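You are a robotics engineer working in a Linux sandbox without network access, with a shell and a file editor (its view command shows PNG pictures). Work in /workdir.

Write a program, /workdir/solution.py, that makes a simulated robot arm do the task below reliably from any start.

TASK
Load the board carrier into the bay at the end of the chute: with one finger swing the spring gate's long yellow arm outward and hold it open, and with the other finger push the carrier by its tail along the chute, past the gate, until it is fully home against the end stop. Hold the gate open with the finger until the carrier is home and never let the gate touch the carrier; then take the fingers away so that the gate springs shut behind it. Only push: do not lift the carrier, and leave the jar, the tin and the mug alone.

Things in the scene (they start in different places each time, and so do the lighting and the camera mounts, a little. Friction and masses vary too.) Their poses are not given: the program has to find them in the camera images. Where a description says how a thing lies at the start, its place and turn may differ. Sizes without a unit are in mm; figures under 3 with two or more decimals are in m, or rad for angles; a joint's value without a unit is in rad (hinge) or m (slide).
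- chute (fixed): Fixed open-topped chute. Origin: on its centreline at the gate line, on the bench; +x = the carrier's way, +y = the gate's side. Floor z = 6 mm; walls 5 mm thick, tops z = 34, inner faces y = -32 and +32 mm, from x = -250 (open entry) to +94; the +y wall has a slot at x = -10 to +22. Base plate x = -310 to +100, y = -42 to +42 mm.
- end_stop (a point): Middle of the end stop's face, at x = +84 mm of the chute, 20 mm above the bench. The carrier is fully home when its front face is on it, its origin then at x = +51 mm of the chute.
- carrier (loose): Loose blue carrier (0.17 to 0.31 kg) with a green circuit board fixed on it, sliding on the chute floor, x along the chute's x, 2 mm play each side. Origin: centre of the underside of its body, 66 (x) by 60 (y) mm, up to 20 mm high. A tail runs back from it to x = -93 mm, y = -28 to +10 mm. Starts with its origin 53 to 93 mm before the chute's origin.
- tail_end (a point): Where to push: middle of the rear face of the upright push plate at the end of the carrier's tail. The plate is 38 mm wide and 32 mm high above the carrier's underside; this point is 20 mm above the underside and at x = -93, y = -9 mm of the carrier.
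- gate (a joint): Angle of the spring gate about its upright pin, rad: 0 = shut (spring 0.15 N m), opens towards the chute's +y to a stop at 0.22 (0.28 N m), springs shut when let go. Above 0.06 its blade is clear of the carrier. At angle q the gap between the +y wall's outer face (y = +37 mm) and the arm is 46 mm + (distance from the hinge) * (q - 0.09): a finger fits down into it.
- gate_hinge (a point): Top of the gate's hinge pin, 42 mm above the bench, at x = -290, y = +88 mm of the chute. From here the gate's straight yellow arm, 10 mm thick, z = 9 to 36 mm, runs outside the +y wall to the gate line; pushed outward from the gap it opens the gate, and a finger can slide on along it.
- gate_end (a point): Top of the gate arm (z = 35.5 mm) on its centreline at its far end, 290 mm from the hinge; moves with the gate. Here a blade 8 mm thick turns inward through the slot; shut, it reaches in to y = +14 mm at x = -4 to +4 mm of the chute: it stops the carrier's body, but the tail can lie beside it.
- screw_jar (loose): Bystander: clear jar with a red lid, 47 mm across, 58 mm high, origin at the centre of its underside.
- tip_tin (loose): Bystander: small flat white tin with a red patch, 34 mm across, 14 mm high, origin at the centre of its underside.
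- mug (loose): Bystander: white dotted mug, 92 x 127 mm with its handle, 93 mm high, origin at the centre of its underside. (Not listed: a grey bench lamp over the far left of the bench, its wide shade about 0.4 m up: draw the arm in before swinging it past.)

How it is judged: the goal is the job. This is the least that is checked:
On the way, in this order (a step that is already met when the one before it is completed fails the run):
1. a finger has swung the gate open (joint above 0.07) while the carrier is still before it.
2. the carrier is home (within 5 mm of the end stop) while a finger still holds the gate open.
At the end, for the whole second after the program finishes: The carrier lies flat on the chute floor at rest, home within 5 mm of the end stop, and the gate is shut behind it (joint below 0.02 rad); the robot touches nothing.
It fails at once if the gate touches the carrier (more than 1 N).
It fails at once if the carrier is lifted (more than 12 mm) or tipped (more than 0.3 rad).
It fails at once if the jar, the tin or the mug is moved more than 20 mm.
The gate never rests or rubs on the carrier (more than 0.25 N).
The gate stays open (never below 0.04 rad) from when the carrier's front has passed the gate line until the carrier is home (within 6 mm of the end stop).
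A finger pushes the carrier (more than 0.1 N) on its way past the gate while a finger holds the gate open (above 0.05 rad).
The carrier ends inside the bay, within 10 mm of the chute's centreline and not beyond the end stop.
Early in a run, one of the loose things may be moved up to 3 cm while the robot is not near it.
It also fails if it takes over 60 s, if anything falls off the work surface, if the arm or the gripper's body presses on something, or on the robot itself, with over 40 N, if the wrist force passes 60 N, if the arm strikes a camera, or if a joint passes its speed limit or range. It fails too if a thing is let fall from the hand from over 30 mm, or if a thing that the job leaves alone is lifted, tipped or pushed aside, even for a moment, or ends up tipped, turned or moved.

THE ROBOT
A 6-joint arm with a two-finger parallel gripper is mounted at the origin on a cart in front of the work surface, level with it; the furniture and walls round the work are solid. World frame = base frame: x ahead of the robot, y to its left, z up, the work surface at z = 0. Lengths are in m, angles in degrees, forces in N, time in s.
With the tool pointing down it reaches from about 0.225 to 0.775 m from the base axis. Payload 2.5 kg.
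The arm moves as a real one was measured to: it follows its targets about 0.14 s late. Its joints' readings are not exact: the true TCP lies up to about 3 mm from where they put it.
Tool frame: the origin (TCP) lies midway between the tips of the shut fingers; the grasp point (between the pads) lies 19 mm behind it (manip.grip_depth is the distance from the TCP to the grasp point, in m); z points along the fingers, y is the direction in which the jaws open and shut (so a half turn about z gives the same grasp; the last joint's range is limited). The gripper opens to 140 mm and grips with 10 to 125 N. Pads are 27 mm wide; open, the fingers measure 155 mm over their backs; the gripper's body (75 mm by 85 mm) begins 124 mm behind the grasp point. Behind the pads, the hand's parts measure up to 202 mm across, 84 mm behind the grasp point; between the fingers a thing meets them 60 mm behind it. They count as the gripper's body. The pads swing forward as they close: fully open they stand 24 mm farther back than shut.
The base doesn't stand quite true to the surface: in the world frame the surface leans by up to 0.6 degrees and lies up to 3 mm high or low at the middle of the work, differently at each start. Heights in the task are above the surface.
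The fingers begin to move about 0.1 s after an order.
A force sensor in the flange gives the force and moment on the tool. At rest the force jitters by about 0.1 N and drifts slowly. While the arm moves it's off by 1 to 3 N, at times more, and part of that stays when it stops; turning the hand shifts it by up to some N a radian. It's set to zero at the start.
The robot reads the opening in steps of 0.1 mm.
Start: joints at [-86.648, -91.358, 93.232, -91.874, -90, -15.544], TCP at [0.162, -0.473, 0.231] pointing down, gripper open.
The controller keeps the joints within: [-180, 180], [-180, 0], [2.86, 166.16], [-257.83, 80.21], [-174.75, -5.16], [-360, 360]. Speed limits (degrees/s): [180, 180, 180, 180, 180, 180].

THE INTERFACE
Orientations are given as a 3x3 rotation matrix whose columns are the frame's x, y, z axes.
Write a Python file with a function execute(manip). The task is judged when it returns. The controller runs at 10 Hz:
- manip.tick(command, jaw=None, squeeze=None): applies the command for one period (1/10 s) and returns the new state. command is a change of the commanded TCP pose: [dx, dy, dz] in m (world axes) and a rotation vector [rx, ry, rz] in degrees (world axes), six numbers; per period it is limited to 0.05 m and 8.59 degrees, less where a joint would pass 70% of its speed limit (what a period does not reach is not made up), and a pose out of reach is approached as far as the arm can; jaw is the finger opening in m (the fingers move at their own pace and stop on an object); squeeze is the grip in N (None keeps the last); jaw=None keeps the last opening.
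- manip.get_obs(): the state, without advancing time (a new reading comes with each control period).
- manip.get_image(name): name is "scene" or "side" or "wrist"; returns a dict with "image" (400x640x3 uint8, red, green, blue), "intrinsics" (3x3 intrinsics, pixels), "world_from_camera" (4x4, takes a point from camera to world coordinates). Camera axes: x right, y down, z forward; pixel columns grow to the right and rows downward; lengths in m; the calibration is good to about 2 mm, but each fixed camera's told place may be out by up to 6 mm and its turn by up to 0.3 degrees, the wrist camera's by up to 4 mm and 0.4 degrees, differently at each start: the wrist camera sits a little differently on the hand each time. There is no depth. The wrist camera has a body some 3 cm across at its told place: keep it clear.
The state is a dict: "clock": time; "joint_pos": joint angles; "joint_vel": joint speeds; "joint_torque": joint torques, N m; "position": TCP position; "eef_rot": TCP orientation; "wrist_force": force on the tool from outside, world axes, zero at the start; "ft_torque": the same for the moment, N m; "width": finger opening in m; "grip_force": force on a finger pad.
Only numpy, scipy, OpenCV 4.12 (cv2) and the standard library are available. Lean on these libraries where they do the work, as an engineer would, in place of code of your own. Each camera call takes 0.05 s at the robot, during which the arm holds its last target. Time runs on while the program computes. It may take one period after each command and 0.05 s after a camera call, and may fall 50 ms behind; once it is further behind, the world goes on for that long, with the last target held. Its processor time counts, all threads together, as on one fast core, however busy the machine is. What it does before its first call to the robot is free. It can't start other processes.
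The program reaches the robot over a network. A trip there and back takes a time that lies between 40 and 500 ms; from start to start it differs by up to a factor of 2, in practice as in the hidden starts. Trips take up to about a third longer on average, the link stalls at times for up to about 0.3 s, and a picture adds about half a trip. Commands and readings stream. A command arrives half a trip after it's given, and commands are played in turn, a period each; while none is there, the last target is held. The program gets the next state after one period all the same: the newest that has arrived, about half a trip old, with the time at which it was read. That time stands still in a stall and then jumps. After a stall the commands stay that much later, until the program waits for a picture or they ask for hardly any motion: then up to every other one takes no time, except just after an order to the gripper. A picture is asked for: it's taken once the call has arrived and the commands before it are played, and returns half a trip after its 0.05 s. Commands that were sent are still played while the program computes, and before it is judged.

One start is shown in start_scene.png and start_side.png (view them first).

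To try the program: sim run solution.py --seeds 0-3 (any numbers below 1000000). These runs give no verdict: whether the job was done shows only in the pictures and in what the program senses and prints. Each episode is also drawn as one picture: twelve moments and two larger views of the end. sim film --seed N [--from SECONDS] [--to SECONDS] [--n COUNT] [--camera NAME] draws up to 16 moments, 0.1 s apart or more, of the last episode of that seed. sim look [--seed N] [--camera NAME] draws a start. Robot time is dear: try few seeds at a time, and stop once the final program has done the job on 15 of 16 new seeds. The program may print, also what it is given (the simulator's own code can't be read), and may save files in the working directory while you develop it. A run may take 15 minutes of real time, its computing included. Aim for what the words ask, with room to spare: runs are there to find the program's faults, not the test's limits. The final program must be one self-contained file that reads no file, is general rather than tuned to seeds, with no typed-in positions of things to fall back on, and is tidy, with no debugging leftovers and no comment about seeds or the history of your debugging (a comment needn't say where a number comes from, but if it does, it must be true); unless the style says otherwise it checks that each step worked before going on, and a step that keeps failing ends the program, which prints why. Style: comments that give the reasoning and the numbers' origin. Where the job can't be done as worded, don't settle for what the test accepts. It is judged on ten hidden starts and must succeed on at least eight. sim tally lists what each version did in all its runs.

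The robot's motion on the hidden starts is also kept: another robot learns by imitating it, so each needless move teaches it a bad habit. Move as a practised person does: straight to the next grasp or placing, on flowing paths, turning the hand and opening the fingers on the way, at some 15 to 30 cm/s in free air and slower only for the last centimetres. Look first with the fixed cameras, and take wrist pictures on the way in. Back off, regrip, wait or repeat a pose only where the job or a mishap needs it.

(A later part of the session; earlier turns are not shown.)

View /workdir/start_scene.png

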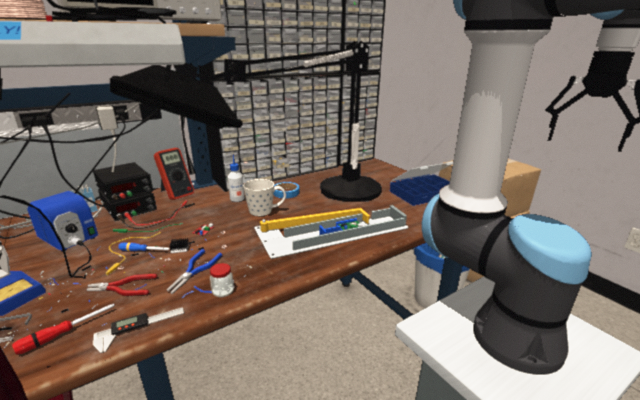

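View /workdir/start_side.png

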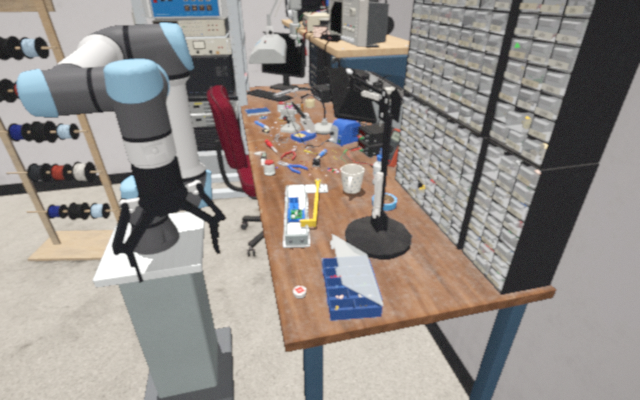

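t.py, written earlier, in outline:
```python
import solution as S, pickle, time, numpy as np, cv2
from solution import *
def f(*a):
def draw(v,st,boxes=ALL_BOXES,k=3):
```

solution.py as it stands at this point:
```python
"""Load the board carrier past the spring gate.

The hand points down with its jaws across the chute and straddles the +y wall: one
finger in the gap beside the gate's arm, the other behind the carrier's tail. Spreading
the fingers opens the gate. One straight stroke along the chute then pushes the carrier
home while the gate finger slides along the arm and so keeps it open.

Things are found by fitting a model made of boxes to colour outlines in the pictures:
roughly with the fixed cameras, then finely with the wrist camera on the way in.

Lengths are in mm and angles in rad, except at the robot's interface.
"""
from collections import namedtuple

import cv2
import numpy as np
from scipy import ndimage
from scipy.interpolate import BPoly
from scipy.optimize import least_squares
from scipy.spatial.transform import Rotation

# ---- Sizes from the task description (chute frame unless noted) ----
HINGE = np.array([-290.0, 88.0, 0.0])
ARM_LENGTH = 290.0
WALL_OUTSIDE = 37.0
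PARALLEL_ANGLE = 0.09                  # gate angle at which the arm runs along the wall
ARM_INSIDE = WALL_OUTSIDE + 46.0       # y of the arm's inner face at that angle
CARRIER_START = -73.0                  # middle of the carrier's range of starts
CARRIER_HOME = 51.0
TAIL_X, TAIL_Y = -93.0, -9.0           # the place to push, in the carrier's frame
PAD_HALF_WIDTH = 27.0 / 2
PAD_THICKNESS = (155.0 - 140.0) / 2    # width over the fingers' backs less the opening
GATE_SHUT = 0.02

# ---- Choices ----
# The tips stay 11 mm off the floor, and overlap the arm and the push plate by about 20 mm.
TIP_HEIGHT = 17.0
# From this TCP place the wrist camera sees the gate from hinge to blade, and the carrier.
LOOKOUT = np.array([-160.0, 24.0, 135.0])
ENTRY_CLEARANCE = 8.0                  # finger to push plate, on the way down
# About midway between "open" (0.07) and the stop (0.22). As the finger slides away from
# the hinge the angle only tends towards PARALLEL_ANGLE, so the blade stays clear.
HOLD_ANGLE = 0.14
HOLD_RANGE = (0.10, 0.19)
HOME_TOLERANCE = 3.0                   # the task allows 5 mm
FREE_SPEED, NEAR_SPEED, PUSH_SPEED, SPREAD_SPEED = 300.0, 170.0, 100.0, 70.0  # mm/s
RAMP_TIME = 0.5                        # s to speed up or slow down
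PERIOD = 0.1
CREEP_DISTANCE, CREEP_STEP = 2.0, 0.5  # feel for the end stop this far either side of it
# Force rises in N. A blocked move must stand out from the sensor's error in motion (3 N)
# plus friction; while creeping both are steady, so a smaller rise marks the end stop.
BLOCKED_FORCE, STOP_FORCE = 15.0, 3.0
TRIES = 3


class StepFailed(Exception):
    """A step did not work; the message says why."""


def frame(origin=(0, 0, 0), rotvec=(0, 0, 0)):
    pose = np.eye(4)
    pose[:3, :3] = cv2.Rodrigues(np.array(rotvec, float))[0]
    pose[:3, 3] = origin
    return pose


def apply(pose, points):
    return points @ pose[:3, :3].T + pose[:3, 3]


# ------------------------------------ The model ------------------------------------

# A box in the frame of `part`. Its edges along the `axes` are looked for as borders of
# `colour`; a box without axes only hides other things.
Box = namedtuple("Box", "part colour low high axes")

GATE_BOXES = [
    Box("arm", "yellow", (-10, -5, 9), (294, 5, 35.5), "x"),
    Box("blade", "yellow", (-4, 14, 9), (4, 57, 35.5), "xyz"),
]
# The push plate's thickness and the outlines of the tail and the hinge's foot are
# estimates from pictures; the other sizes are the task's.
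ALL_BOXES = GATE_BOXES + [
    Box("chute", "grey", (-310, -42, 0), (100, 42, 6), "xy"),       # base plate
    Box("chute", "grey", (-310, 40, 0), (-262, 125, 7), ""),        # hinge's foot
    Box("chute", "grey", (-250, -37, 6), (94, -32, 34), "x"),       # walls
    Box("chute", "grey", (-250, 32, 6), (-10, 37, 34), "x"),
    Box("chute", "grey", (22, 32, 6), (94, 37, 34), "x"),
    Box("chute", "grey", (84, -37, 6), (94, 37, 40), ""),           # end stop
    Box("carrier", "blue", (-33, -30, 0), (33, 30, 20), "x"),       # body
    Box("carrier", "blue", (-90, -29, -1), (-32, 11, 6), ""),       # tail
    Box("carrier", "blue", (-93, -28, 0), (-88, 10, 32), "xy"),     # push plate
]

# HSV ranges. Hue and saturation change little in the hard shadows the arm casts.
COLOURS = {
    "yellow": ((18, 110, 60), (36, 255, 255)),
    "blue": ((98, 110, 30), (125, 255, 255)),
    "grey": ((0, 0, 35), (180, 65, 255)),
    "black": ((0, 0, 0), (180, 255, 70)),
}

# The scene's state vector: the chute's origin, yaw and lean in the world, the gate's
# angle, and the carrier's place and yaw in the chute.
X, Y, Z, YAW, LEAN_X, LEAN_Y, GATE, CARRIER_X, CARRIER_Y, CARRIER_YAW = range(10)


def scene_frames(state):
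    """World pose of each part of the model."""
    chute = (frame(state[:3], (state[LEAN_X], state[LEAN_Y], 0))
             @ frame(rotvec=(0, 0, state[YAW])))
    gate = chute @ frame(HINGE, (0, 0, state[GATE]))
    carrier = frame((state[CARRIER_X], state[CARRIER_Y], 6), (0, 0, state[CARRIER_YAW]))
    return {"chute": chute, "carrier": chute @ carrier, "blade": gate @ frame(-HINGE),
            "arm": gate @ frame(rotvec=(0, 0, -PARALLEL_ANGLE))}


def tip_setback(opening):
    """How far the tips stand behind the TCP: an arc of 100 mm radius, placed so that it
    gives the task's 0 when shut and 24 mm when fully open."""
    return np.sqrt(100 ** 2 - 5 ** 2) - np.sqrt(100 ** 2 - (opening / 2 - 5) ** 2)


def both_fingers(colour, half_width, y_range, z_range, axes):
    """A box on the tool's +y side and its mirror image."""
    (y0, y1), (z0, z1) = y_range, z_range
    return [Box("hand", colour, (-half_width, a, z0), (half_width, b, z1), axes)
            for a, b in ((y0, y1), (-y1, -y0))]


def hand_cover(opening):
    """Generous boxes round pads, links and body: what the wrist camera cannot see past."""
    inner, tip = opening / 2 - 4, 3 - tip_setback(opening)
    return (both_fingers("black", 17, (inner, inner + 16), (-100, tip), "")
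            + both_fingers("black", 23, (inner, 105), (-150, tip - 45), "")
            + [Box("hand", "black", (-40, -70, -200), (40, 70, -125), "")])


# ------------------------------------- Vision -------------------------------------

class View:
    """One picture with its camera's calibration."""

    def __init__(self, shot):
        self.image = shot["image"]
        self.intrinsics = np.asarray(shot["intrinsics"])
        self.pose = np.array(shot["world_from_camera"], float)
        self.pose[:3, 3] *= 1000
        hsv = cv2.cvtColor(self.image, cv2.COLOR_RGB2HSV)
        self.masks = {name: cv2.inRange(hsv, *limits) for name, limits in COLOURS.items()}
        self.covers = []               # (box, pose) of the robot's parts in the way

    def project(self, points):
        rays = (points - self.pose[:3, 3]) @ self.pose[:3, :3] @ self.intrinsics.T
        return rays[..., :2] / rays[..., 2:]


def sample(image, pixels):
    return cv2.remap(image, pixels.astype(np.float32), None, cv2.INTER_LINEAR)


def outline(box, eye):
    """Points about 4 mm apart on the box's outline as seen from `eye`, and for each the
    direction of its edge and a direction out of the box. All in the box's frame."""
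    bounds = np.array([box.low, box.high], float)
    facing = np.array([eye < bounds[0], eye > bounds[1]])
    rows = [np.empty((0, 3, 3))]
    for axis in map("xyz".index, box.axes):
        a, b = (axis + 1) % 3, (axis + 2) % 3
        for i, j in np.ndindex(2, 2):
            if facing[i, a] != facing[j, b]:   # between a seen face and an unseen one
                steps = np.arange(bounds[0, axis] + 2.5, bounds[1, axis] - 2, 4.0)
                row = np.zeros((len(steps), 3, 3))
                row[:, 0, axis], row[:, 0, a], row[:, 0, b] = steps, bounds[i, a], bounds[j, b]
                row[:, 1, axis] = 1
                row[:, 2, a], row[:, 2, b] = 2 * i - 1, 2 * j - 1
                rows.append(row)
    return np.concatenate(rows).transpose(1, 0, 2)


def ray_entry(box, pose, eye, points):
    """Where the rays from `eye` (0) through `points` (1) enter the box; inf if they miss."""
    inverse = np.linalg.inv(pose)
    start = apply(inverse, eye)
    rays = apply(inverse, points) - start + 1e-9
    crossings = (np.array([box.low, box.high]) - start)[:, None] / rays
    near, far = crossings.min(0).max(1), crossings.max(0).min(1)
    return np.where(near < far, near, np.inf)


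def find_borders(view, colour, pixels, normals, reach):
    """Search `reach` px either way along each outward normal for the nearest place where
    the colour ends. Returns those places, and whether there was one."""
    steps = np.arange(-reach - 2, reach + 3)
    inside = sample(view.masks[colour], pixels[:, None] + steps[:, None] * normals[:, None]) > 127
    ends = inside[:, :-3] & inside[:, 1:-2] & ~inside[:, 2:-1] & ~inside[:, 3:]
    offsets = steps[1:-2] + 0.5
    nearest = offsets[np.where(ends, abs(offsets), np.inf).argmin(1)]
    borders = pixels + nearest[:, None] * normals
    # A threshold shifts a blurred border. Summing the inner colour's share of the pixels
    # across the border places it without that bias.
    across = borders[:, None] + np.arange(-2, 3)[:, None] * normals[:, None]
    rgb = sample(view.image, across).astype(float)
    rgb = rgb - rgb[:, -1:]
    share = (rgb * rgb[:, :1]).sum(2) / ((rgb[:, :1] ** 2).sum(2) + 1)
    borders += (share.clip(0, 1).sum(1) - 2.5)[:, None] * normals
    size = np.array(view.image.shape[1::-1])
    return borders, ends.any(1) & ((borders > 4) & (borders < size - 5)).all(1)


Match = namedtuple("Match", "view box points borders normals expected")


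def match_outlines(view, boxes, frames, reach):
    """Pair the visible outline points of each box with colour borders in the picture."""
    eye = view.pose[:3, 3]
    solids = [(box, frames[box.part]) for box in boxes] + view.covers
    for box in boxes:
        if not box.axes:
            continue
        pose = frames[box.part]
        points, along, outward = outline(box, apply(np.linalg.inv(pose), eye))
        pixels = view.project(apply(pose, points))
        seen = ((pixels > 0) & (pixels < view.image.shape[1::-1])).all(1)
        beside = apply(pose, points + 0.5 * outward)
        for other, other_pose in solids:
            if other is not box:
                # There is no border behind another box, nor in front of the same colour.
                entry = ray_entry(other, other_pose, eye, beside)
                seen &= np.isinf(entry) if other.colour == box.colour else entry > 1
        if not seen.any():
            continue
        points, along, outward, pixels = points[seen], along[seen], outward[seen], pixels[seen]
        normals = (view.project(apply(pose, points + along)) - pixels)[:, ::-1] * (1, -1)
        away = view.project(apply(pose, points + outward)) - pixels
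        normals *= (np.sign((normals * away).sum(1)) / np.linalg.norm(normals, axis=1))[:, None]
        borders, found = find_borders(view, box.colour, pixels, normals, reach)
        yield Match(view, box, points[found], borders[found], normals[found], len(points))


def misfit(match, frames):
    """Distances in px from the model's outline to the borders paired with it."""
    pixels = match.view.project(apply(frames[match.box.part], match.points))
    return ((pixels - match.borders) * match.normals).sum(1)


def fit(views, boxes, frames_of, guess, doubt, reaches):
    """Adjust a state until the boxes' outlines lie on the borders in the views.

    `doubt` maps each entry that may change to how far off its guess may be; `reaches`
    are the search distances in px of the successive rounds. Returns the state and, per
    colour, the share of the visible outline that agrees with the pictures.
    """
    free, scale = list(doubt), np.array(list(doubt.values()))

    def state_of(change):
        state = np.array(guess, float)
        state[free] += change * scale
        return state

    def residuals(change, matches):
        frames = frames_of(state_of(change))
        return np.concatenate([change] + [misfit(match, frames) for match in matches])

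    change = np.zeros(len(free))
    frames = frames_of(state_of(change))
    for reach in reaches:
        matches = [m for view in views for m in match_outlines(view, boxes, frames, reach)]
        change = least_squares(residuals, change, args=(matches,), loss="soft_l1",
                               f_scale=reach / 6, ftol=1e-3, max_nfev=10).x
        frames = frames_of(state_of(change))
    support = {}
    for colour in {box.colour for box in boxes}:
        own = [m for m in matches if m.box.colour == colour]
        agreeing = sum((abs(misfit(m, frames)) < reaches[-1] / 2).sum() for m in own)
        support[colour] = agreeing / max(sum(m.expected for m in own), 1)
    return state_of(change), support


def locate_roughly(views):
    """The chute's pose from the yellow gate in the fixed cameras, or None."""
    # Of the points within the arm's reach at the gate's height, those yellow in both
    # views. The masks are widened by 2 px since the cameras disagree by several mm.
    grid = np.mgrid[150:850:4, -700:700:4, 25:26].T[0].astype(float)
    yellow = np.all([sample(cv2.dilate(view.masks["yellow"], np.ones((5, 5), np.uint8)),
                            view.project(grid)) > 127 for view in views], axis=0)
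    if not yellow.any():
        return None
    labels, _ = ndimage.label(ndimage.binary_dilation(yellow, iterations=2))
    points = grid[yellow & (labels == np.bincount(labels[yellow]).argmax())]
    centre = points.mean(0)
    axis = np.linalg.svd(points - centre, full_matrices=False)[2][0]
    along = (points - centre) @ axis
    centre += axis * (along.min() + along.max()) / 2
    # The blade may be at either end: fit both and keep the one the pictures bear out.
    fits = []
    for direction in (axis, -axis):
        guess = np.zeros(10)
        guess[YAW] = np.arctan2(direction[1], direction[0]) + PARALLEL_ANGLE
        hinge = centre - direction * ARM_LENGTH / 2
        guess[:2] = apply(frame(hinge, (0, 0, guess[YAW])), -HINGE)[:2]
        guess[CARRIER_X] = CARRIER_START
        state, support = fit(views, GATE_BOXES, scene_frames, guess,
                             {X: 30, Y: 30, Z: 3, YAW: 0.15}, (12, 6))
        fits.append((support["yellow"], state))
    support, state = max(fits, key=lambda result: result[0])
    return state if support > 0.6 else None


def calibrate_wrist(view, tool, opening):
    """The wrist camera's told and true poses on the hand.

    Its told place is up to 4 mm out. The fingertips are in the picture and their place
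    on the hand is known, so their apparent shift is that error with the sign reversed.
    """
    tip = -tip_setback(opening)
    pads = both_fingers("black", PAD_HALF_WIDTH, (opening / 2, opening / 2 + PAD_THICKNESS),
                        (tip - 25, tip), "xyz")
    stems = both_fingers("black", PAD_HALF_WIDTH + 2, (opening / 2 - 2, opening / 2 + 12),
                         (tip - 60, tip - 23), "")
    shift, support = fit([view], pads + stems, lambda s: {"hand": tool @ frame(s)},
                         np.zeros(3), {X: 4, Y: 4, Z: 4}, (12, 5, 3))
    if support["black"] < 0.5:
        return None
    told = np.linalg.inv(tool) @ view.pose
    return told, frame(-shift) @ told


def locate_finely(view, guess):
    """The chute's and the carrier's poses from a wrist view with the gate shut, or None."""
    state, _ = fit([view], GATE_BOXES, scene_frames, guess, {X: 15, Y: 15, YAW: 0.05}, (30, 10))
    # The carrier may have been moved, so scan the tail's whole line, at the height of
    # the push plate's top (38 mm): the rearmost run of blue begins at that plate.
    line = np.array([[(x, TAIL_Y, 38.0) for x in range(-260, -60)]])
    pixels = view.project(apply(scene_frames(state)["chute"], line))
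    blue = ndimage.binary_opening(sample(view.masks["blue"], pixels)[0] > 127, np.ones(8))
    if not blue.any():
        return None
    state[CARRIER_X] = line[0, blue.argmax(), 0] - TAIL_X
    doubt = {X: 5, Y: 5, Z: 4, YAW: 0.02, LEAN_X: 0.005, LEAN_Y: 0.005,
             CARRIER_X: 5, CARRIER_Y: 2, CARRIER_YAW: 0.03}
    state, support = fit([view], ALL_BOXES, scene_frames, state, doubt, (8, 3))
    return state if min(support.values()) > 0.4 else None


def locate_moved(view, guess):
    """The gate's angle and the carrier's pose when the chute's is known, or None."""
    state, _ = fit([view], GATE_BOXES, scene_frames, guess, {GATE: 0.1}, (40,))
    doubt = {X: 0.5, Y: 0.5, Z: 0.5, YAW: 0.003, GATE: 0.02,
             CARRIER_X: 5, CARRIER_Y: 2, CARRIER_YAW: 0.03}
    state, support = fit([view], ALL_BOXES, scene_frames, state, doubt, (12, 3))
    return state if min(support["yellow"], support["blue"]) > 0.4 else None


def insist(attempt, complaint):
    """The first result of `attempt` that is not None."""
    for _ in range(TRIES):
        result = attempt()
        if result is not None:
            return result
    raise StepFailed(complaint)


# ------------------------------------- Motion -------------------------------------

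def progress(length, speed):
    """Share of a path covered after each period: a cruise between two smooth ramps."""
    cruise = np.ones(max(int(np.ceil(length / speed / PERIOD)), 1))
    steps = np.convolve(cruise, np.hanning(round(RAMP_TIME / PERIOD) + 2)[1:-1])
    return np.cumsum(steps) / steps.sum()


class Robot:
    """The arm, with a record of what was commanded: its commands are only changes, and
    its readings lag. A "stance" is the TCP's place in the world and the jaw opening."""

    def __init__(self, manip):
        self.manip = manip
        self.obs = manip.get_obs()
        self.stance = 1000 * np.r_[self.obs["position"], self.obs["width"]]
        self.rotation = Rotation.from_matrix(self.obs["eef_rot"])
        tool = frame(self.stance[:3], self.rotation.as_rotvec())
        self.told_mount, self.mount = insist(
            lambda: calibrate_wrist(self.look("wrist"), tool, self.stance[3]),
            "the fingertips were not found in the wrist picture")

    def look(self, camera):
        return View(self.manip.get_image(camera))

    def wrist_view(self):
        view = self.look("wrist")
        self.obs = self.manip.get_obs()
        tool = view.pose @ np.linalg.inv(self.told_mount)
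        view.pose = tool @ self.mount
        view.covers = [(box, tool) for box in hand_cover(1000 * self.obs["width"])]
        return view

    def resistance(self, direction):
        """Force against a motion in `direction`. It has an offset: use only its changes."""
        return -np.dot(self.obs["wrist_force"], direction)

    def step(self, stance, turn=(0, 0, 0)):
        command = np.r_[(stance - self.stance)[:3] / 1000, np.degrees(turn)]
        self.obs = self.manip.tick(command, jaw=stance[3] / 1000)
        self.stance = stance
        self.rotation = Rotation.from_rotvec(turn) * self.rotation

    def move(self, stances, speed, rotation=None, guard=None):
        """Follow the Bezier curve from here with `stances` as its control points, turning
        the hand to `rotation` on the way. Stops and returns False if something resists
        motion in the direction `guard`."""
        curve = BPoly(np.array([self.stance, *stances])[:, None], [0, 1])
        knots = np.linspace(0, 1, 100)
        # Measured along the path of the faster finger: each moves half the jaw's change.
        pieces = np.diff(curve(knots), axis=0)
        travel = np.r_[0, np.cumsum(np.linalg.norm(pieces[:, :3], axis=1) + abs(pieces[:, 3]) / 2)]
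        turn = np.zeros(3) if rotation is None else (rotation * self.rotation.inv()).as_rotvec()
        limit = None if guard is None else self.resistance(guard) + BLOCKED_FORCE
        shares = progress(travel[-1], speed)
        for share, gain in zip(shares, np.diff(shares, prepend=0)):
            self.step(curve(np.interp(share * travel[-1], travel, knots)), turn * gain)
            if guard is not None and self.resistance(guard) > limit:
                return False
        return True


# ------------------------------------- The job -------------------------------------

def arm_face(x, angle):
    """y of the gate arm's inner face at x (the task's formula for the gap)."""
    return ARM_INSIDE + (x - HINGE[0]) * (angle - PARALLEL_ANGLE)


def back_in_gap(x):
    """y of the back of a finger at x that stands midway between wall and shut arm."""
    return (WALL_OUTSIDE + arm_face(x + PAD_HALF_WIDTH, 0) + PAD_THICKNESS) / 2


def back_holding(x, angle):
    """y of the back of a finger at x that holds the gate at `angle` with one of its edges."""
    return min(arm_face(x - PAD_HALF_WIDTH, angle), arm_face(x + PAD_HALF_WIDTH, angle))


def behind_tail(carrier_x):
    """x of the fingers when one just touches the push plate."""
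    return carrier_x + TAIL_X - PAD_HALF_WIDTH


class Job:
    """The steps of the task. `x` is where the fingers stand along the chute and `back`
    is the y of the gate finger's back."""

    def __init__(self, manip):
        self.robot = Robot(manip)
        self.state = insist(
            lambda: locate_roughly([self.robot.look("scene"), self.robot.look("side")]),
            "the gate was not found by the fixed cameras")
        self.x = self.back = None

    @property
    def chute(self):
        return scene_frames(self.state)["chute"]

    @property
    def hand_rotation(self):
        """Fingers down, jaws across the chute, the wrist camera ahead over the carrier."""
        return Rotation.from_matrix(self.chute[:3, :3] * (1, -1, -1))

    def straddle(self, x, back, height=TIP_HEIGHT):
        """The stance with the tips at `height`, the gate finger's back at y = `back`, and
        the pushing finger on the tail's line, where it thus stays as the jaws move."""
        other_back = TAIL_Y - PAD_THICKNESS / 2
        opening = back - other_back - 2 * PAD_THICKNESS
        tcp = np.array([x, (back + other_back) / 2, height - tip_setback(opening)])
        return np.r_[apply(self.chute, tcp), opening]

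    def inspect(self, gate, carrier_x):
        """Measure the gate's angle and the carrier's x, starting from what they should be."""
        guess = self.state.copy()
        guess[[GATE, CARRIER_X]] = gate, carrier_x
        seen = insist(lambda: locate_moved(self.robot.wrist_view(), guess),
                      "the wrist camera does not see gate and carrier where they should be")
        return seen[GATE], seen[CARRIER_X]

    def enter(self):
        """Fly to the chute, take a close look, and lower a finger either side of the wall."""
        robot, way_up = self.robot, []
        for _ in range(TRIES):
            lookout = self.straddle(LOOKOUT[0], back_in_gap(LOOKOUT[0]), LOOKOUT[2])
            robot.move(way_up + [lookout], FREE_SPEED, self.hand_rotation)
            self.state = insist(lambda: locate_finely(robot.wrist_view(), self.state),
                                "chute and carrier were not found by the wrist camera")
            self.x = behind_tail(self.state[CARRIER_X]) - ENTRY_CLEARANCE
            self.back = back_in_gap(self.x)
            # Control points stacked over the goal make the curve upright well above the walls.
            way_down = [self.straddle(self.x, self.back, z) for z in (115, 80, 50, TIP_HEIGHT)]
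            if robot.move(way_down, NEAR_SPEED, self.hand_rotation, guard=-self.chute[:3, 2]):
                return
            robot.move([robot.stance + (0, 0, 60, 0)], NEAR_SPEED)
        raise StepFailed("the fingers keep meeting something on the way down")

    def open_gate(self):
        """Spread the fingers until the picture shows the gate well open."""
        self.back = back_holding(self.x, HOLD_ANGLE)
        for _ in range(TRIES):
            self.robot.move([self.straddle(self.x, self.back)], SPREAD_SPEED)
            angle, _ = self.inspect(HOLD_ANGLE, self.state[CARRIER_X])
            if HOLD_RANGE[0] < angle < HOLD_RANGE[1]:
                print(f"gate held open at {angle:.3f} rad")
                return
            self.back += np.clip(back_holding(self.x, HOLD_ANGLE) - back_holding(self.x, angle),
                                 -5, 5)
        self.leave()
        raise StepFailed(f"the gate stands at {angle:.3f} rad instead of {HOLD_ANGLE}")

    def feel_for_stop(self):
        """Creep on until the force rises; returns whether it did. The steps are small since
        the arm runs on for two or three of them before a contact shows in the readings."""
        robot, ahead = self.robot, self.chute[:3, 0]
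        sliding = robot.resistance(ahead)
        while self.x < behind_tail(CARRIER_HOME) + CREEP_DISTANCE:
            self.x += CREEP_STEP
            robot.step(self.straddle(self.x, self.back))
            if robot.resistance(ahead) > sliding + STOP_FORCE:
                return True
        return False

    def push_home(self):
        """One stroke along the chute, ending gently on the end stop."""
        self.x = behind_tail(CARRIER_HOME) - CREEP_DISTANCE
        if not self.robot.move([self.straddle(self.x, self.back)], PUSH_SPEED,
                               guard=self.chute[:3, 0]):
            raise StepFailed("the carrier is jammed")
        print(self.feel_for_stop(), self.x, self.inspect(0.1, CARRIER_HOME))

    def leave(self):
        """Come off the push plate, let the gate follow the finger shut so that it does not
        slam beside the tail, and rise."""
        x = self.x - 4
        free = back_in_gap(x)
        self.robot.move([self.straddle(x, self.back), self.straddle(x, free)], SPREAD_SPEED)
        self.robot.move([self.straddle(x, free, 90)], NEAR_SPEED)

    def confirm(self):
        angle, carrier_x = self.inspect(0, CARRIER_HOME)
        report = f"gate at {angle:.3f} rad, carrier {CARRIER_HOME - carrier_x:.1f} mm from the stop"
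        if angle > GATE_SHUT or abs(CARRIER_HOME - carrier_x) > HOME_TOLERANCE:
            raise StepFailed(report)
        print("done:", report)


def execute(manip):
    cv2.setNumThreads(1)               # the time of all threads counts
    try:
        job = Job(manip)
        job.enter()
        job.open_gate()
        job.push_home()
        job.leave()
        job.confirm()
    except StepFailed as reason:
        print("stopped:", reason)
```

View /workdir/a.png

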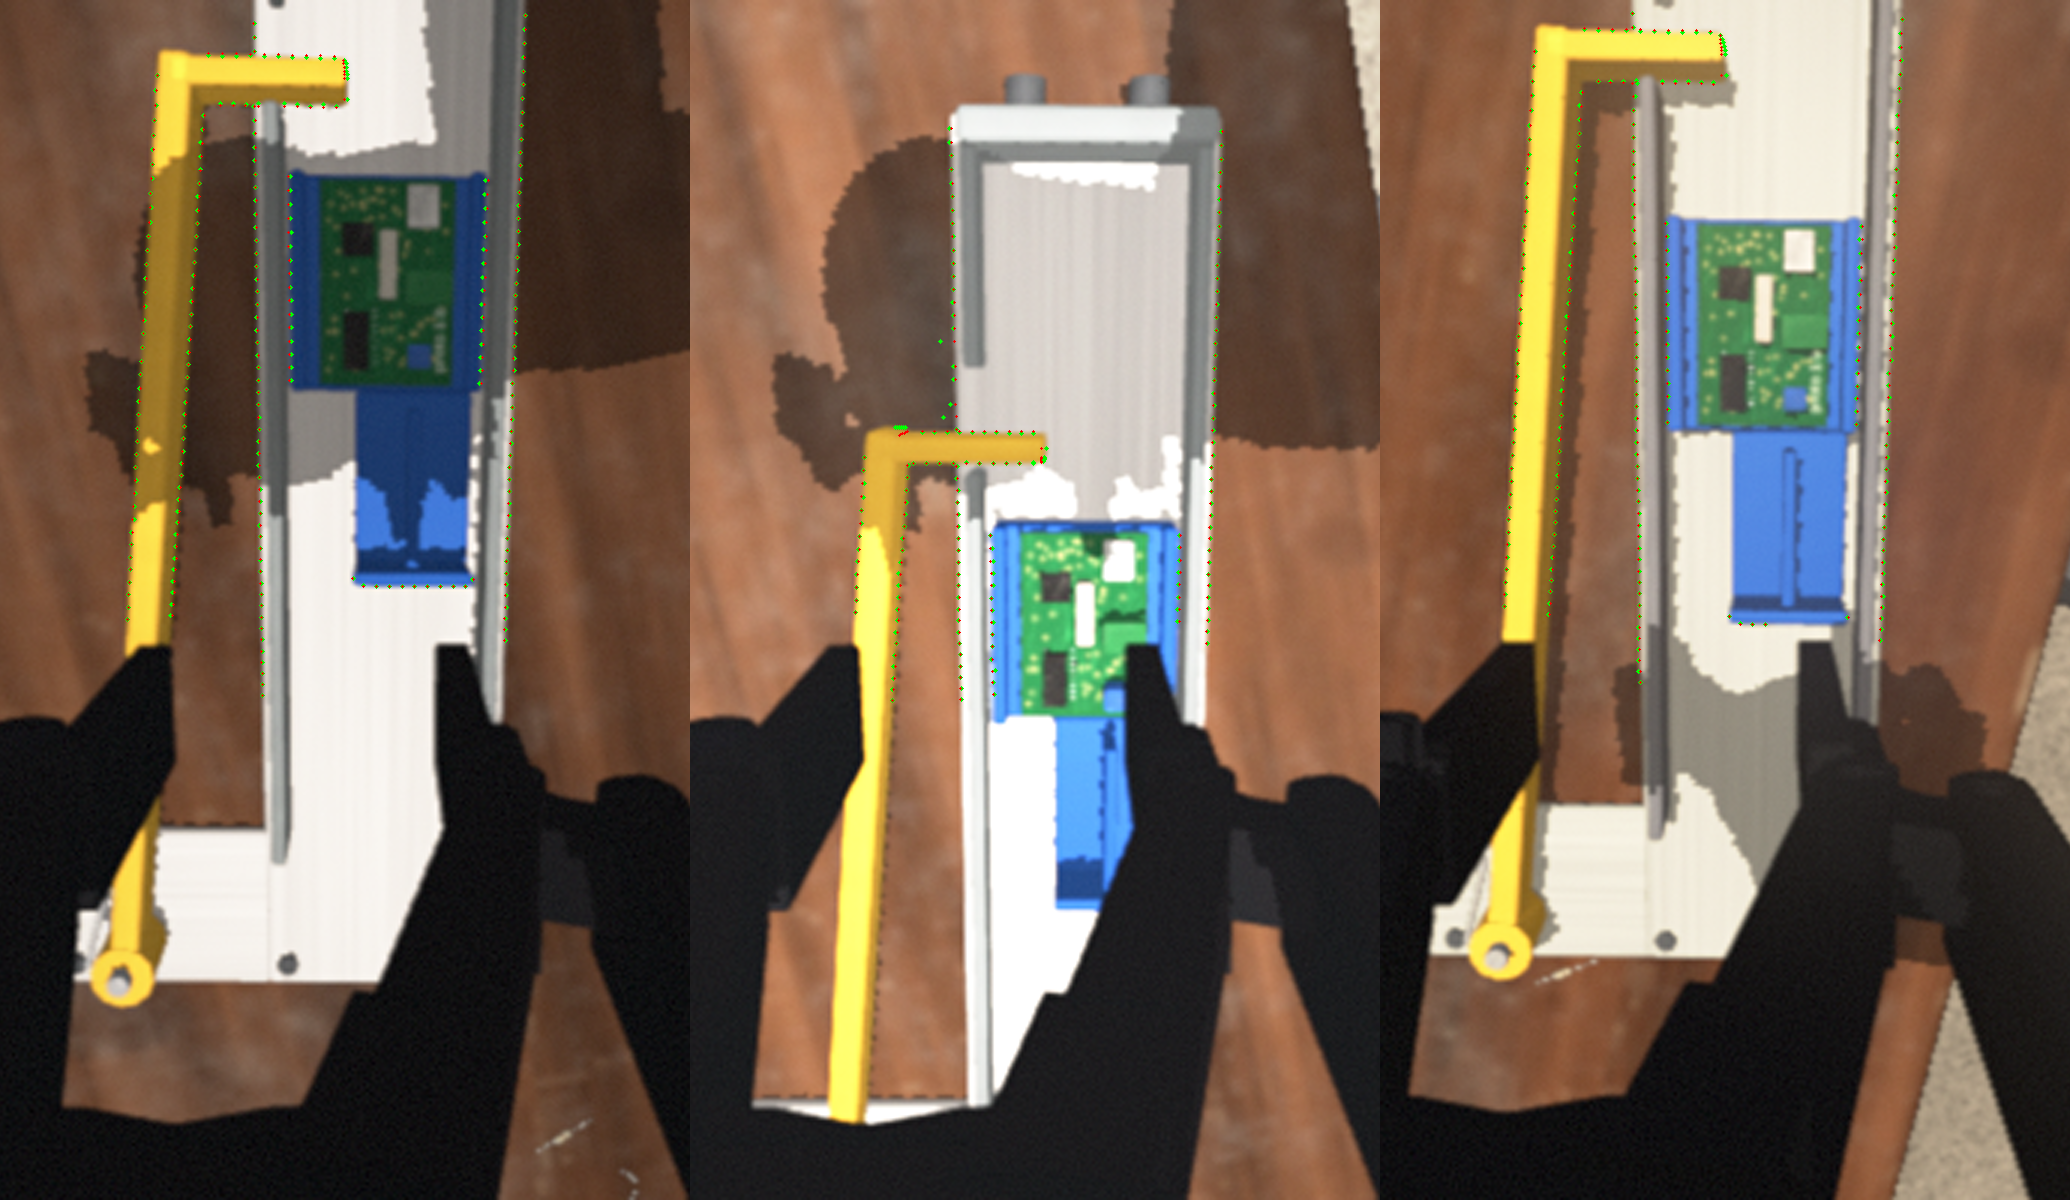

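```bash
cd /workdir; cat > t2.py <<'E'
from t import *
R=[]
for i in (0,5,7):
    o,ims=pickle.load(open(f'd/s{i}.pkl','rb'));row=[]
    for n,sl in (('scene',np.s_[170:270,220:400]),('side',np.s_[155:255,270:350])):
        v=View(ims[n]);im=v.image[...,::-1].copy();im[v.masks['yellow']>0]=(255,0,255);row.append(cv2.resize(im[sl],None,fx=4,fy=4,interpolation=0))
        if n=='side':
            hsv=cv2.cvtColor(v.image,cv2.COLOR_RGB2HSV);ys,xs=np.nonzero(v.masks['yellow'][sl]);y=int(np.median(ys))+155-12;x=int(np.median(xs))+270;print(hsv[y,x-5:x+7].T)
    v=View(ims['wrist']);a,b=cal(o,ims);v.pose=b
    im=cv2.resize(v.image[...,::-1],None,fx=5,fy=5,interpolation=cv2.INTER_CUBIC)
    for bx in both_fingers("black",13.5,(70,77.5),(-49,-24),"xyz"):
        for p in v.project(outline(bx,b[:3,3])[0]):cv2.circle(im,tuple(((p+.5)*5).astype(int)),2,(0,0,255),-1)
    row+=[im[205*5:285*5,125*5:180*5],im[205*5:285*5,395*5:450*5]]
    R.append(np.hstack(row))
cv2.imwrite('a.png',np.vstack(R))
E
python3 t2.py
```

View /workdir/a.png

```text
[[ 12  12  12  12  18  22  27  29  25  22  14  12]
 [111 115 119 119 132 153 149 150 165 163 127 118]
 [159 159 157 157 185 239 255 255 255 195 150 167]]
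     fit {'black': 0.71} 0.01
[[ 12  12  13  17  26  30  30  28  22  14  12  12]
 [ 93  94  94 104 128 140 139 147 135 131 128 126]
 [190 193 198 206 237 255 255 254 208 185 187 190]]
     fit {'black': 0.84} 0.007
[[ 13  13  14  19  25  28  26  22  16  13  13  13]
 [103 108 113 128 148 145 146 138 112  96  95  91]
 [194 189 181 194 241 255 255 236 205 196 196 194]]
     fit {'black': 0.77} 0.007
```

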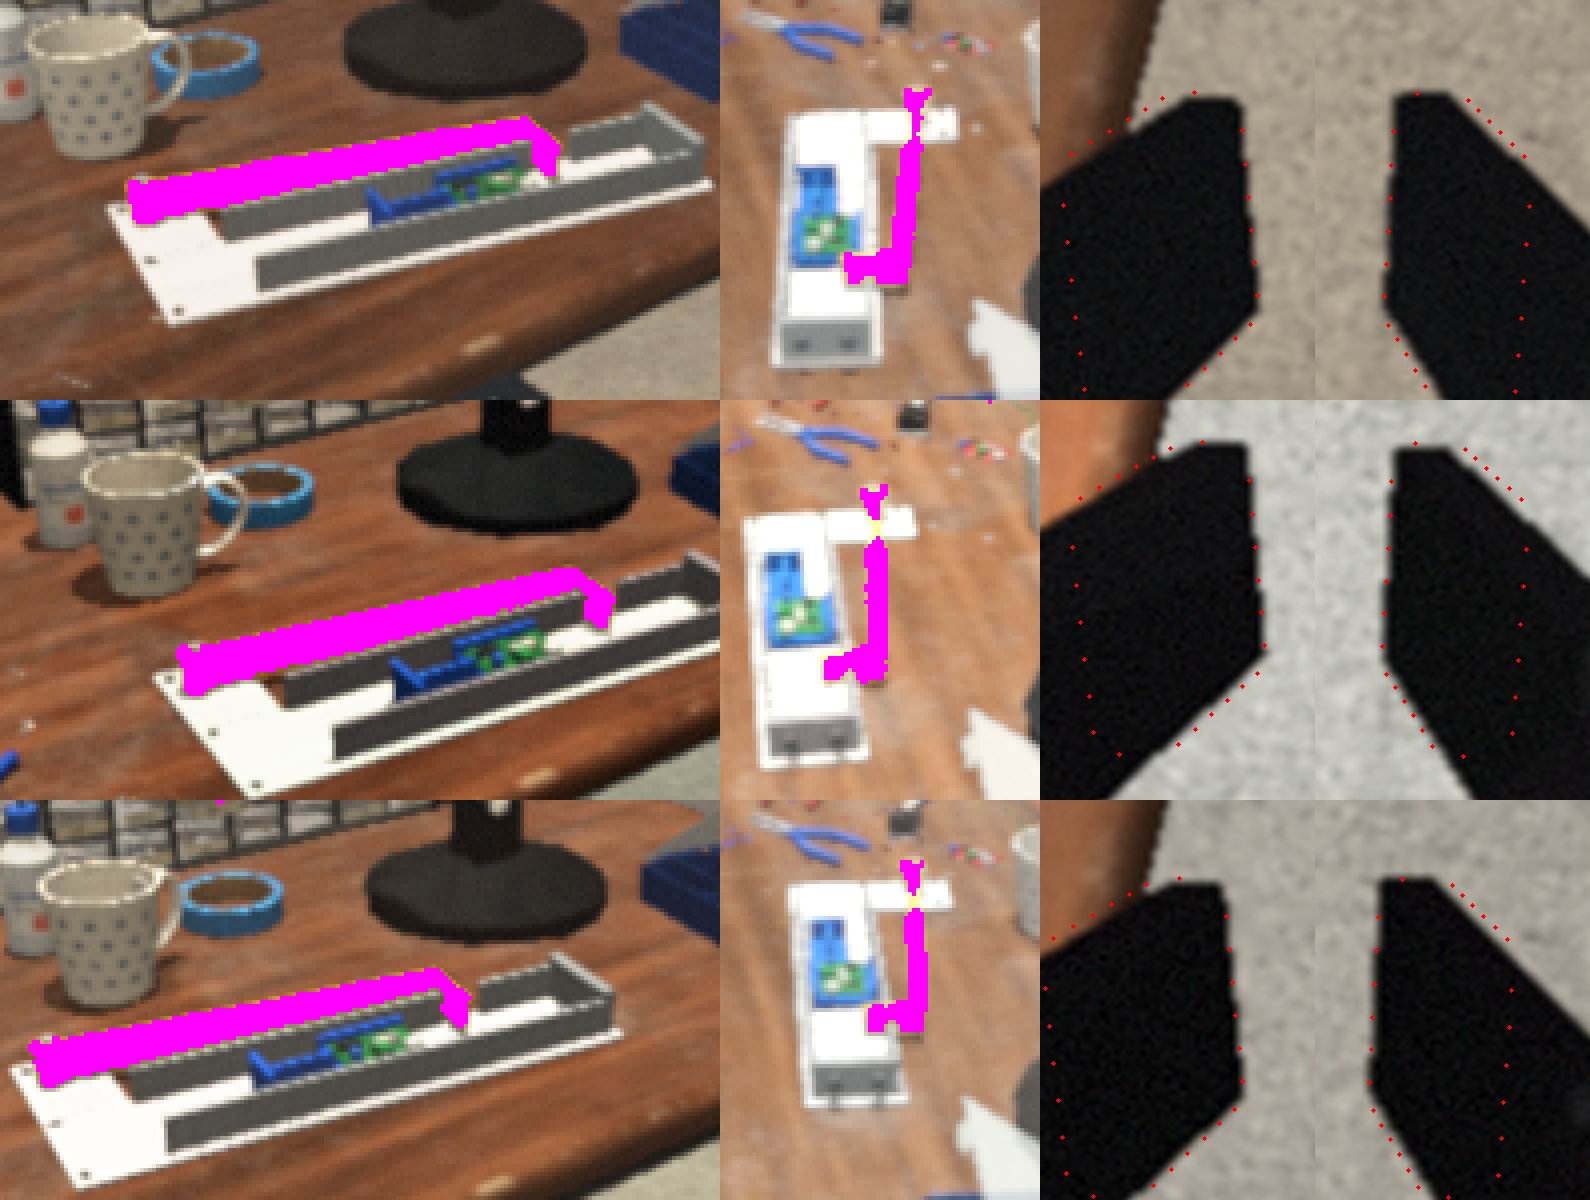

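```bash
cd /workdir; cat > ed.py <<'E'
def edit(pairs):
    s=open('solution.py').read()
    for a,b in pairs:
        assert s.count(a)==1,(s.count(a),a)
        s=s.replace(a,b)
    open('solution.py','w').write(s)
E
python3 - <<'E'
from ed import edit
edit([
('''origin, yaw and lean in the world, the gate's
# angle, and the carrier's place and yaw in the chute.
X, Y, Z, YAW, LEAN_X, LEAN_Y, GATE, CARRIER_X, CARRIER_Y, CARRIER_YAW = range(10)''',
'''origin and yaw in the world, the gate's angle, and
# the carrier's place and yaw in the chute. The bench's lean is left out: 0.6 degrees
# makes under 2 mm of height over the stroke.
X, Y, Z, YAW, GATE, CARRIER_X, CARRIER_Y, CARRIER_YAW = range(8)'''),
('''(frame(state[:3], (state[LEAN_X], state[LEAN_Y], 0))
             @ frame(rotvec=(0, 0, state[YAW])))''','frame(state[:3], (0, 0, state[YAW]))'),
('carrier = frame((state[CARRIER_X], state[CARRIER_Y], 6), (0, 0, state[CARRIER_YAW]))','carrier = chute @ frame((state[CARRIER_X], state[CARRIER_Y], 6), (0, 0, state[CARRIER_YAW]))'),
('"carrier": chute @ carrier, "blade"','"carrier": carrier, "plate": carrier, "blade"'),
('Box("carrier", "blue", (-93, -28, 0), (-88, 10, 32), "xy"),  ','Box("plate", "blue", (-93, -28, 0), (-88, 10, 32), "xy"),    '),
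('np.zeros(10)','np.zeros(8)'),
('(18, 110, 60)','(18, 100, 50)'),
('(-40, -70, -200), (40, 70, -125)','(-40, -70, -200), (4, 70, -135)'),
('steps = np.arange(bounds[0, axis] + 2.5, bounds[1, axis] - 2, 4.0)','''first, last = bounds[:, axis] + (2, -2)
                steps = np.linspace(first, last, 2 + int((last - first) / 4))'''),
('''    colour, the share of''','''    part, the share of'''),
('''    for colour in {box.colour for box in boxes}:
        own = [m for m in matches if m.box.colour == colour]''','''    for part in {box.part for box in boxes}:
        own = [m for m in matches if m.box.part == part]'''),
('support[colour] =','support[part] ='),
('fits.append((support["yellow"], state))','fits.append(((support["arm"] + support["blade"]) / 2, state))'),
('support["black"] < 0.5','support["hand"] < 0.4'),
('''YAW: 0.02, LEAN_X: 0.005, LEAN_Y: 0.005,
             CARRIER_X''','YAW: 0.02, CARRIER_X'),
('min(support["yellow"], support["blue"])','min(support["arm"], support["plate"])'),
('''# From this TCP place the wrist camera sees the gate from hinge to blade, and the carrier.
LOOKOUT = np.array([-160.0, 24.0, 135.0])''','''# From this TCP place the wrist camera sees the chute from its entry to the gate's blade,
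# and the carrier's tail shows between the fingers.
LOOKOUT = np.array([-155.0, 10.0, 135.0])'''),
('''self.straddle(LOOKOUT[0], back_in_gap(LOOKOUT[0]), LOOKOUT[2])
            robot.move(way_up + [lookout],''','''self.straddle(LOOKOUT[0], back_in_gap(LOOKOUT[0]))
            lookout[:3] = apply(self.chute, LOOKOUT)
            robot.move([lookout],'''),
('robot, way_up = self.robot, []','robot = self.robot'),
])
E
OMP_NUM_THREADS=1 python3 t.py | grep -v -E "hand|^cal"
cat > mk.sh <<'E'
cat solution.py > dbg.py; cat >> dbg.py <<'F'
_ex=execute; _fit=fit
def execute(manip):
    import pickle
    L=[];I=[];Fs=[]
    def f(*a):
        r=_fit(*a);Fs.append((len(I),r));return r
    globals()['fit']=f
    class W:
        def __init__(s): s.p=manip.get_obs()['position'].copy()
        def get_obs(s): return manip.get_obs()
        def get_image(s,n): im=manip.get_image(n);I.append((n,len(L),im));return im
        def tick(s,c,**k): o=manip.tick(c,**k);s.p=s.p+c[:3];L.append((s.p,k,o));return o
    try: _ex(W())
    finally:
        key=int(abs(I[1][2]['world_from_camera'][0,3])*1e6);print('key',key)
        pickle.dump((L,I,Fs),open(f"/workdir/d/r_{key}.pkl","wb"))
F
E
cat > show.py <<'E'
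import sys,pickle,numpy as np,cv2
from solution import *
np.set_printoptions(precision=3,suppress=True,linewidth=170)
R=[]
for k in sys.argv[2:]:
    L,I,Fs=pickle.load(open(f'd/r_{k}.pkl','rb'));print(k)
    for n,(s,sup) in Fs:
        if len(sup)!=2 or n==3: print(n,s,{a:round(float(b),2) for a,b in sorted(sup.items())})
    C=scene_frames([s for n,(s,sup) in Fs if 'plate' in sup][0])['chute'];Ci=np.linalg.inv(C)
    if sys.argv[1]=='v':
      for p,kk,o in L[I[3][1]:]: print('%.2f'%o['clock'],apply(Ci,p*1e3).round(1),apply(Ci,o['position']*1e3).round(1),'%.1f %.1f'%(kk['jaw']*1e3,o['width']*1e3),(o['wrist_force']@C[:3,:3]).round(1))
    R.append(np.hstack([i[2]['image'][:,120:470,::-1] for i in (I[3:]+I[-1:]*4)[:4]]))
cv2.imwrite('a.png',np.vstack(R))
E
sh mk.sh; sim run dbg.py --seeds 0; python3 show.py v 213716
```

View /workdir/a.png

```text
     fit {'blade': 0.3, 'arm': 0.98} 0.012
     fit {'blade': 0.95, 'arm': 0.99} 0.01
0 [ 3.013 -1.597  3.528] [456.886 -65.339   3.408  -1.782]
     fit {'blade': 0.21, 'arm': 0.96} 0.009
     fit {'blade': 0.89, 'arm': 1.0} 0.01
1 [2.242 2.033 2.985] [494.198 -77.496  -2.852  -1.366]
     fit {'blade': 0.3, 'arm': 0.95} 0.01
     fit {'blade': 0.86, 'arm': 0.97} 0.01
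2 [ 3.296 -1.566  1.746] [462.362 -23.163  -3.486  -1.746]
     fit {'blade': 0.27, 'arm': 0.97} 0.009
     fit {'blade': 0.89, 'arm': 0.99} 0.01
3 [ 0.737 -0.694  4.214] [505.811 -10.036  -0.88   -1.52 ]
     fit {'blade': 0.31, 'arm': 0.89} 0.011
     fit {'blade': 0.92, 'arm': 0.92} 0.009
4 [-0.139 -0.753 -0.647] [516.201 -48.269   6.054  -1.739]
     fit {'blade': 0.34, 'arm': 0.92} 0.011
     fit {'blade': 0.85, 'arm': 0.92} 0.011
5 [-2.37  -1.737  0.992] [442.016 -42.675   5.863  -1.66 ]
     fit {'blade': 0.24, 'arm': 0.95} 0.011
     fit {'blade': 0.91, 'arm': 1.0} 0.011
6 [ 1.02  -1.774  5.325] [ 461.508 -113.901    7.694   -1.615]
     fit {'blade': 0.3, 'arm': 0.88} 0.011
     fit {'blade': 0.94, 'arm': 0.94} 0.01
7 [1.002 0.197 3.435] [494.916   9.119   2.393  -1.683]
     fit {'blade': 0.3, 'arm': 0.98} 0.011
     fit {'blade': 0.95, 'arm': 0.99} 0.011
     fit {'blade': 1.0, 'arm': 1.0} 0.007
     fit {'plate': 1.0, 'carrier': 1.0, 'chute': 0.94, 'blade': 1.0, 'arm': 0.95} 0.021
0 [461.039 -63.899   0.551  -1.794   0.    -58.17   -0.166   0.005]
     fit {'blade': 0.0, 'arm': 0.97} 0.002
     fit {'plate': 1.0, 'carrier': 0.93, 'chute': 0.9, 'blade': 0.0, 'arm': 0.97} 0.025
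1 [460.096 -64.139   1.043  -1.793   0.001 -58.679  -0.196   0.002]
     fit {'blade': 0.0, 'arm': 0.99} 0.002
     fit {'plate': 1.0, 'carrier': 0.96, 'chute': 0.92, 'blade': 0.0, 'arm': 1.0} 0.023
2 [460.106 -64.147   1.207  -1.793   0.001 -58.71   -0.202   0.002]
     fit {'blade': 0.0, 'arm': 0.98} 0.002
     fit {'plate': 1.0, 'carrier': 0.92, 'chute': 0.86, 'blade': 0.0, 'arm': 0.91} 0.025
3 [459.699 -64.182   1.07   -1.795   0.002 -58.801  -0.081   0.004]
     fit {'blade': 0.95, 'arm': 1.0} 0.003
     fit {'plate': 0.0, 'carrier': 1.0, 'chute': 0.98, 'blade': 0.68, 'arm': 1.0} 0.024
4 None
     fit {'blade': 1.0, 'arm': 1.0} 0.003
     fit {'plate': 0.86, 'carrier': 1.0, 'chute': 0.94, 'blade': 0.82, 'arm': 1.0} 0.026
5 [461.748 -63.766   2.078  -1.794  -0.    -56.753  -0.815   0.009]
     fit {'blade': 0.21, 'arm': 0.96} 0.011
     fit {'blade': 0.89, 'arm': 1.0} 0.012
     fit {'blade': 1.0, 'arm': 0.98} 0.007
     fit {'plate': 1.0, 'carrier': 1.0, 'chute': 0.92, 'blade': 0.87, 'arm': 0.94} 0.021
0 [488.66  -77.904  -1.406  -1.384   0.    -78.373  -0.083   0.003]
     fit {'blade': 0.0, 'arm': 0.99} 0.002
     fit {'plate': 1.0, 'carrier': 1.0, 'chute': 0.9, 'blade': 0.0, 'arm': 0.96} 0.024
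1 [488.47  -79.822  -1.256  -1.382   0.001 -80.683   0.061   0.001]
     fit {'blade': 0.0, 'arm': 0.99} 0.002
     fit {'plate': 1.0, 'carrier': 1.0, 'chute': 0.89, 'blade': 0.0, 'arm': 0.97} 0.024
2 [488.422 -79.473  -1.394  -1.382   0.002 -80.421   0.063   0.002]
     fit {'blade': 0.0, 'arm': 0.99} 0.002
     fit {'plate': 1.0, 'carrier': 0.94, 'chute': 0.86, 'blade': 0.0, 'arm': 0.9} 0.027
3 [488.134 -78.98   -1.999  -1.384   0.003 -79.94   -0.035   0.002]
     fit {'blade': 1.0, 'arm': 1.0} 0.003
     fit {'plate': 0.0, 'carrier': 1.0, 'chute': 0.96, 'blade': 0.79, 'arm': 1.0} 0.026
4 None
     fit {'blade': 1.0, 'arm': 1.0} 0.003
     fit {'plate': 0.0, 'carrier': 1.0, 'chute': 0.93, 'blade': 0.92, 'arm': 0.99} 0.022
5 None
seed 0: stopped at 6.65 s: the force at the wrist passed 60 N (6.65 s)
  peaks (forces smoothed over 0.04 s; joint_speed as a share of its limit): {'wrist_N': 61.89, 'joint_speed': 0.3}
  printed:
    gate held open at 0.150 rad
    key 213716
seed 0 drawn, picture: /workdir/pics/film_11_0.png
1 run
213716
1 [-2.85   1.575 -3.539] {'hand': 0.77}
3 [663.719 184.662   3.246   1.359   0.    -73.      0.      0.   ] {'arm': 0.98, 'blade': 0.28}
3 [456.918 -65.35    3.295  -1.783   0.    -73.      0.      0.   ] {'arm': 0.98, 'blade': 0.97}
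4 [461.233 -63.856   0.518  -1.794   0.    -58.23   -0.157   0.004] {'arm': 1.0, 'blade': 0.91, 'carrier': 1.0, 'chute': 0.93, 'plate': 1.0}
5 [459.522 -63.677   0.923  -1.794   0.15  -58.623   0.021   0.004] {'arm': 0.8, 'blade': 0.0, 'carrier': 1.0, 'chute': 0.96, 'plate': 1.0}
3.40 [-153.4    5.   136.8] [-152.     4.1  137.8] 54.8 54.8 [1. 3. 0.]
3.50 [-156.2    7.5  133. ] [-152.8    4.5  137.5] 55.0 54.8 [0.8 2.9 0. ]
3.60 [-161.    11.9  124.4] [-154.2    5.8  135.8] 55.1 54.9 [ 1.2  2.4 -0.2]
3.70 [-166.    16.4  111.2] [-157.2    8.7  131. ] 55.3 55.2 [1.2 2.9 0.6]
3.80 [-169.5   19.6   95.7] [-161.6   12.7  122. ] 55.5 55.3 [1.1 3.5 0.9]
3.90 [-171.4   21.3   79.6] [-165.9   16.6  109.1] 55.6 55.5 [ 1.1  3.7 -0.3]
3.99 [-172.3   22.2   63.4] [-168.9   19.3   95.4] 55.6 55.5 [-0.1  3.1  0.8]
4.10 [-172.6   22.5   47.1] [-171.1   21.3   78.3] 55.6 55.6 [1.1 3.7 0.1]
4.20 [-172.7   22.6   32.2] [-172.1   22.2   62.1] 55.6 55.6 [1.  3.9 0.7]
4.30 [-172.7   22.6   21.3] [-172.5   22.6   46.3] 55.6 55.6 [0.9 3.7 0.1]
4.40 [-172.7   22.6   15.8] [-172.7   22.6   32.4] 55.6 55.6 [ 0.7  2.7 -0.3]
4.50 [-172.7   22.6   14.5] [-172.7   22.5   22.5] 55.6 55.6 [ 0.8  3.6 -0.4]
4.60 [-172.7   22.8   14.4] [-172.7   22.5   17.2] 56.1 55.6 [ 0.5  3.6 -0.3]
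4.69 [-172.7   23.8   14.1] [-172.7   22.5   15.2] 58.1 56.1 [ 1.  3. -0.]
4.80 [-172.7   25.8   13.4] [-172.7   23.1   14.5] 62.2 58.0 [ 0.8  3.1 -0.1]
4.90 [-172.7   28.6   12.5] [-172.7   24.3   14. ] 67.7 61.9 [0.7 3.2 0. ]
5.00 [-172.7   31.7   11.6] [-172.7   26.4   13.3] 73.8 67.1 [0.9 3.  0. ]
5.10 [-172.7   34.4   10.7] [-172.7   28.8   12.3] 79.4 73.2 [ 1.2  2.1 -0.6]
5.20 [-172.7   36.5   10. ] [-172.7   31.6   11.4] 83.4 78.8 [ 1.6  2.2 -0.5]
5.30 [-172.7   37.5    9.7] [-172.7   34.1   10.6] 85.4 83.1 [ 1.3  0.8 -0.7]
5.40 [-172.7   37.7    9.6] [-172.7   35.9   10. ] 85.9 85.3 [ 0.8 -0.4  0.4]
5.63 [-171.9   37.7    9.6] [-172.7   37.5    9.7] 85.9 86.0 [1.1 0.7 2.1]
5.73 [-168.7   37.7    9.6] [-172.6   37.5    9.7] 85.9 86.0 [-0.8  1.   1.4]
5.83 [-162.3   37.7    9.6] [-171.1   37.4    9.5] 85.9 86.0 [-1.4  0.9 -0.3]
5.93 [-153.5   37.7    9.6] [-167.1   37.4    9.5] 85.9 86.0 [-1.8  1.5 -0. ]
6.03 [-143.9   37.7    9.6] [-160.4   37.4    9.4] 85.9 86.0 [-1.7  1.5 -0.4]
6.13 [-134.3   37.7    9.6] [-151.9   37.4    9.5] 85.9 86.0 [-1.   1.  -0.5]
6.23 [-124.7   37.7    9.6] [-142.5   37.5    9.5] 85.9 86.0 [-0.6  1.2 -0.3]
6.33 [-115.1   37.7    9.6] [-133.    37.5    9.5] 85.9 86.0 [-0.4  1.5  0. ]
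6.42 [-105.5   37.7    9.6] [-124.7   37.5    9.5] 85.9 86.0 [-0.7  1.2 -0.9]
6.53 [-95.9  37.7   9.6] [-114.5   37.5    9.5] 85.9 86.0 [ 0.4  1.6 -0.1]
```

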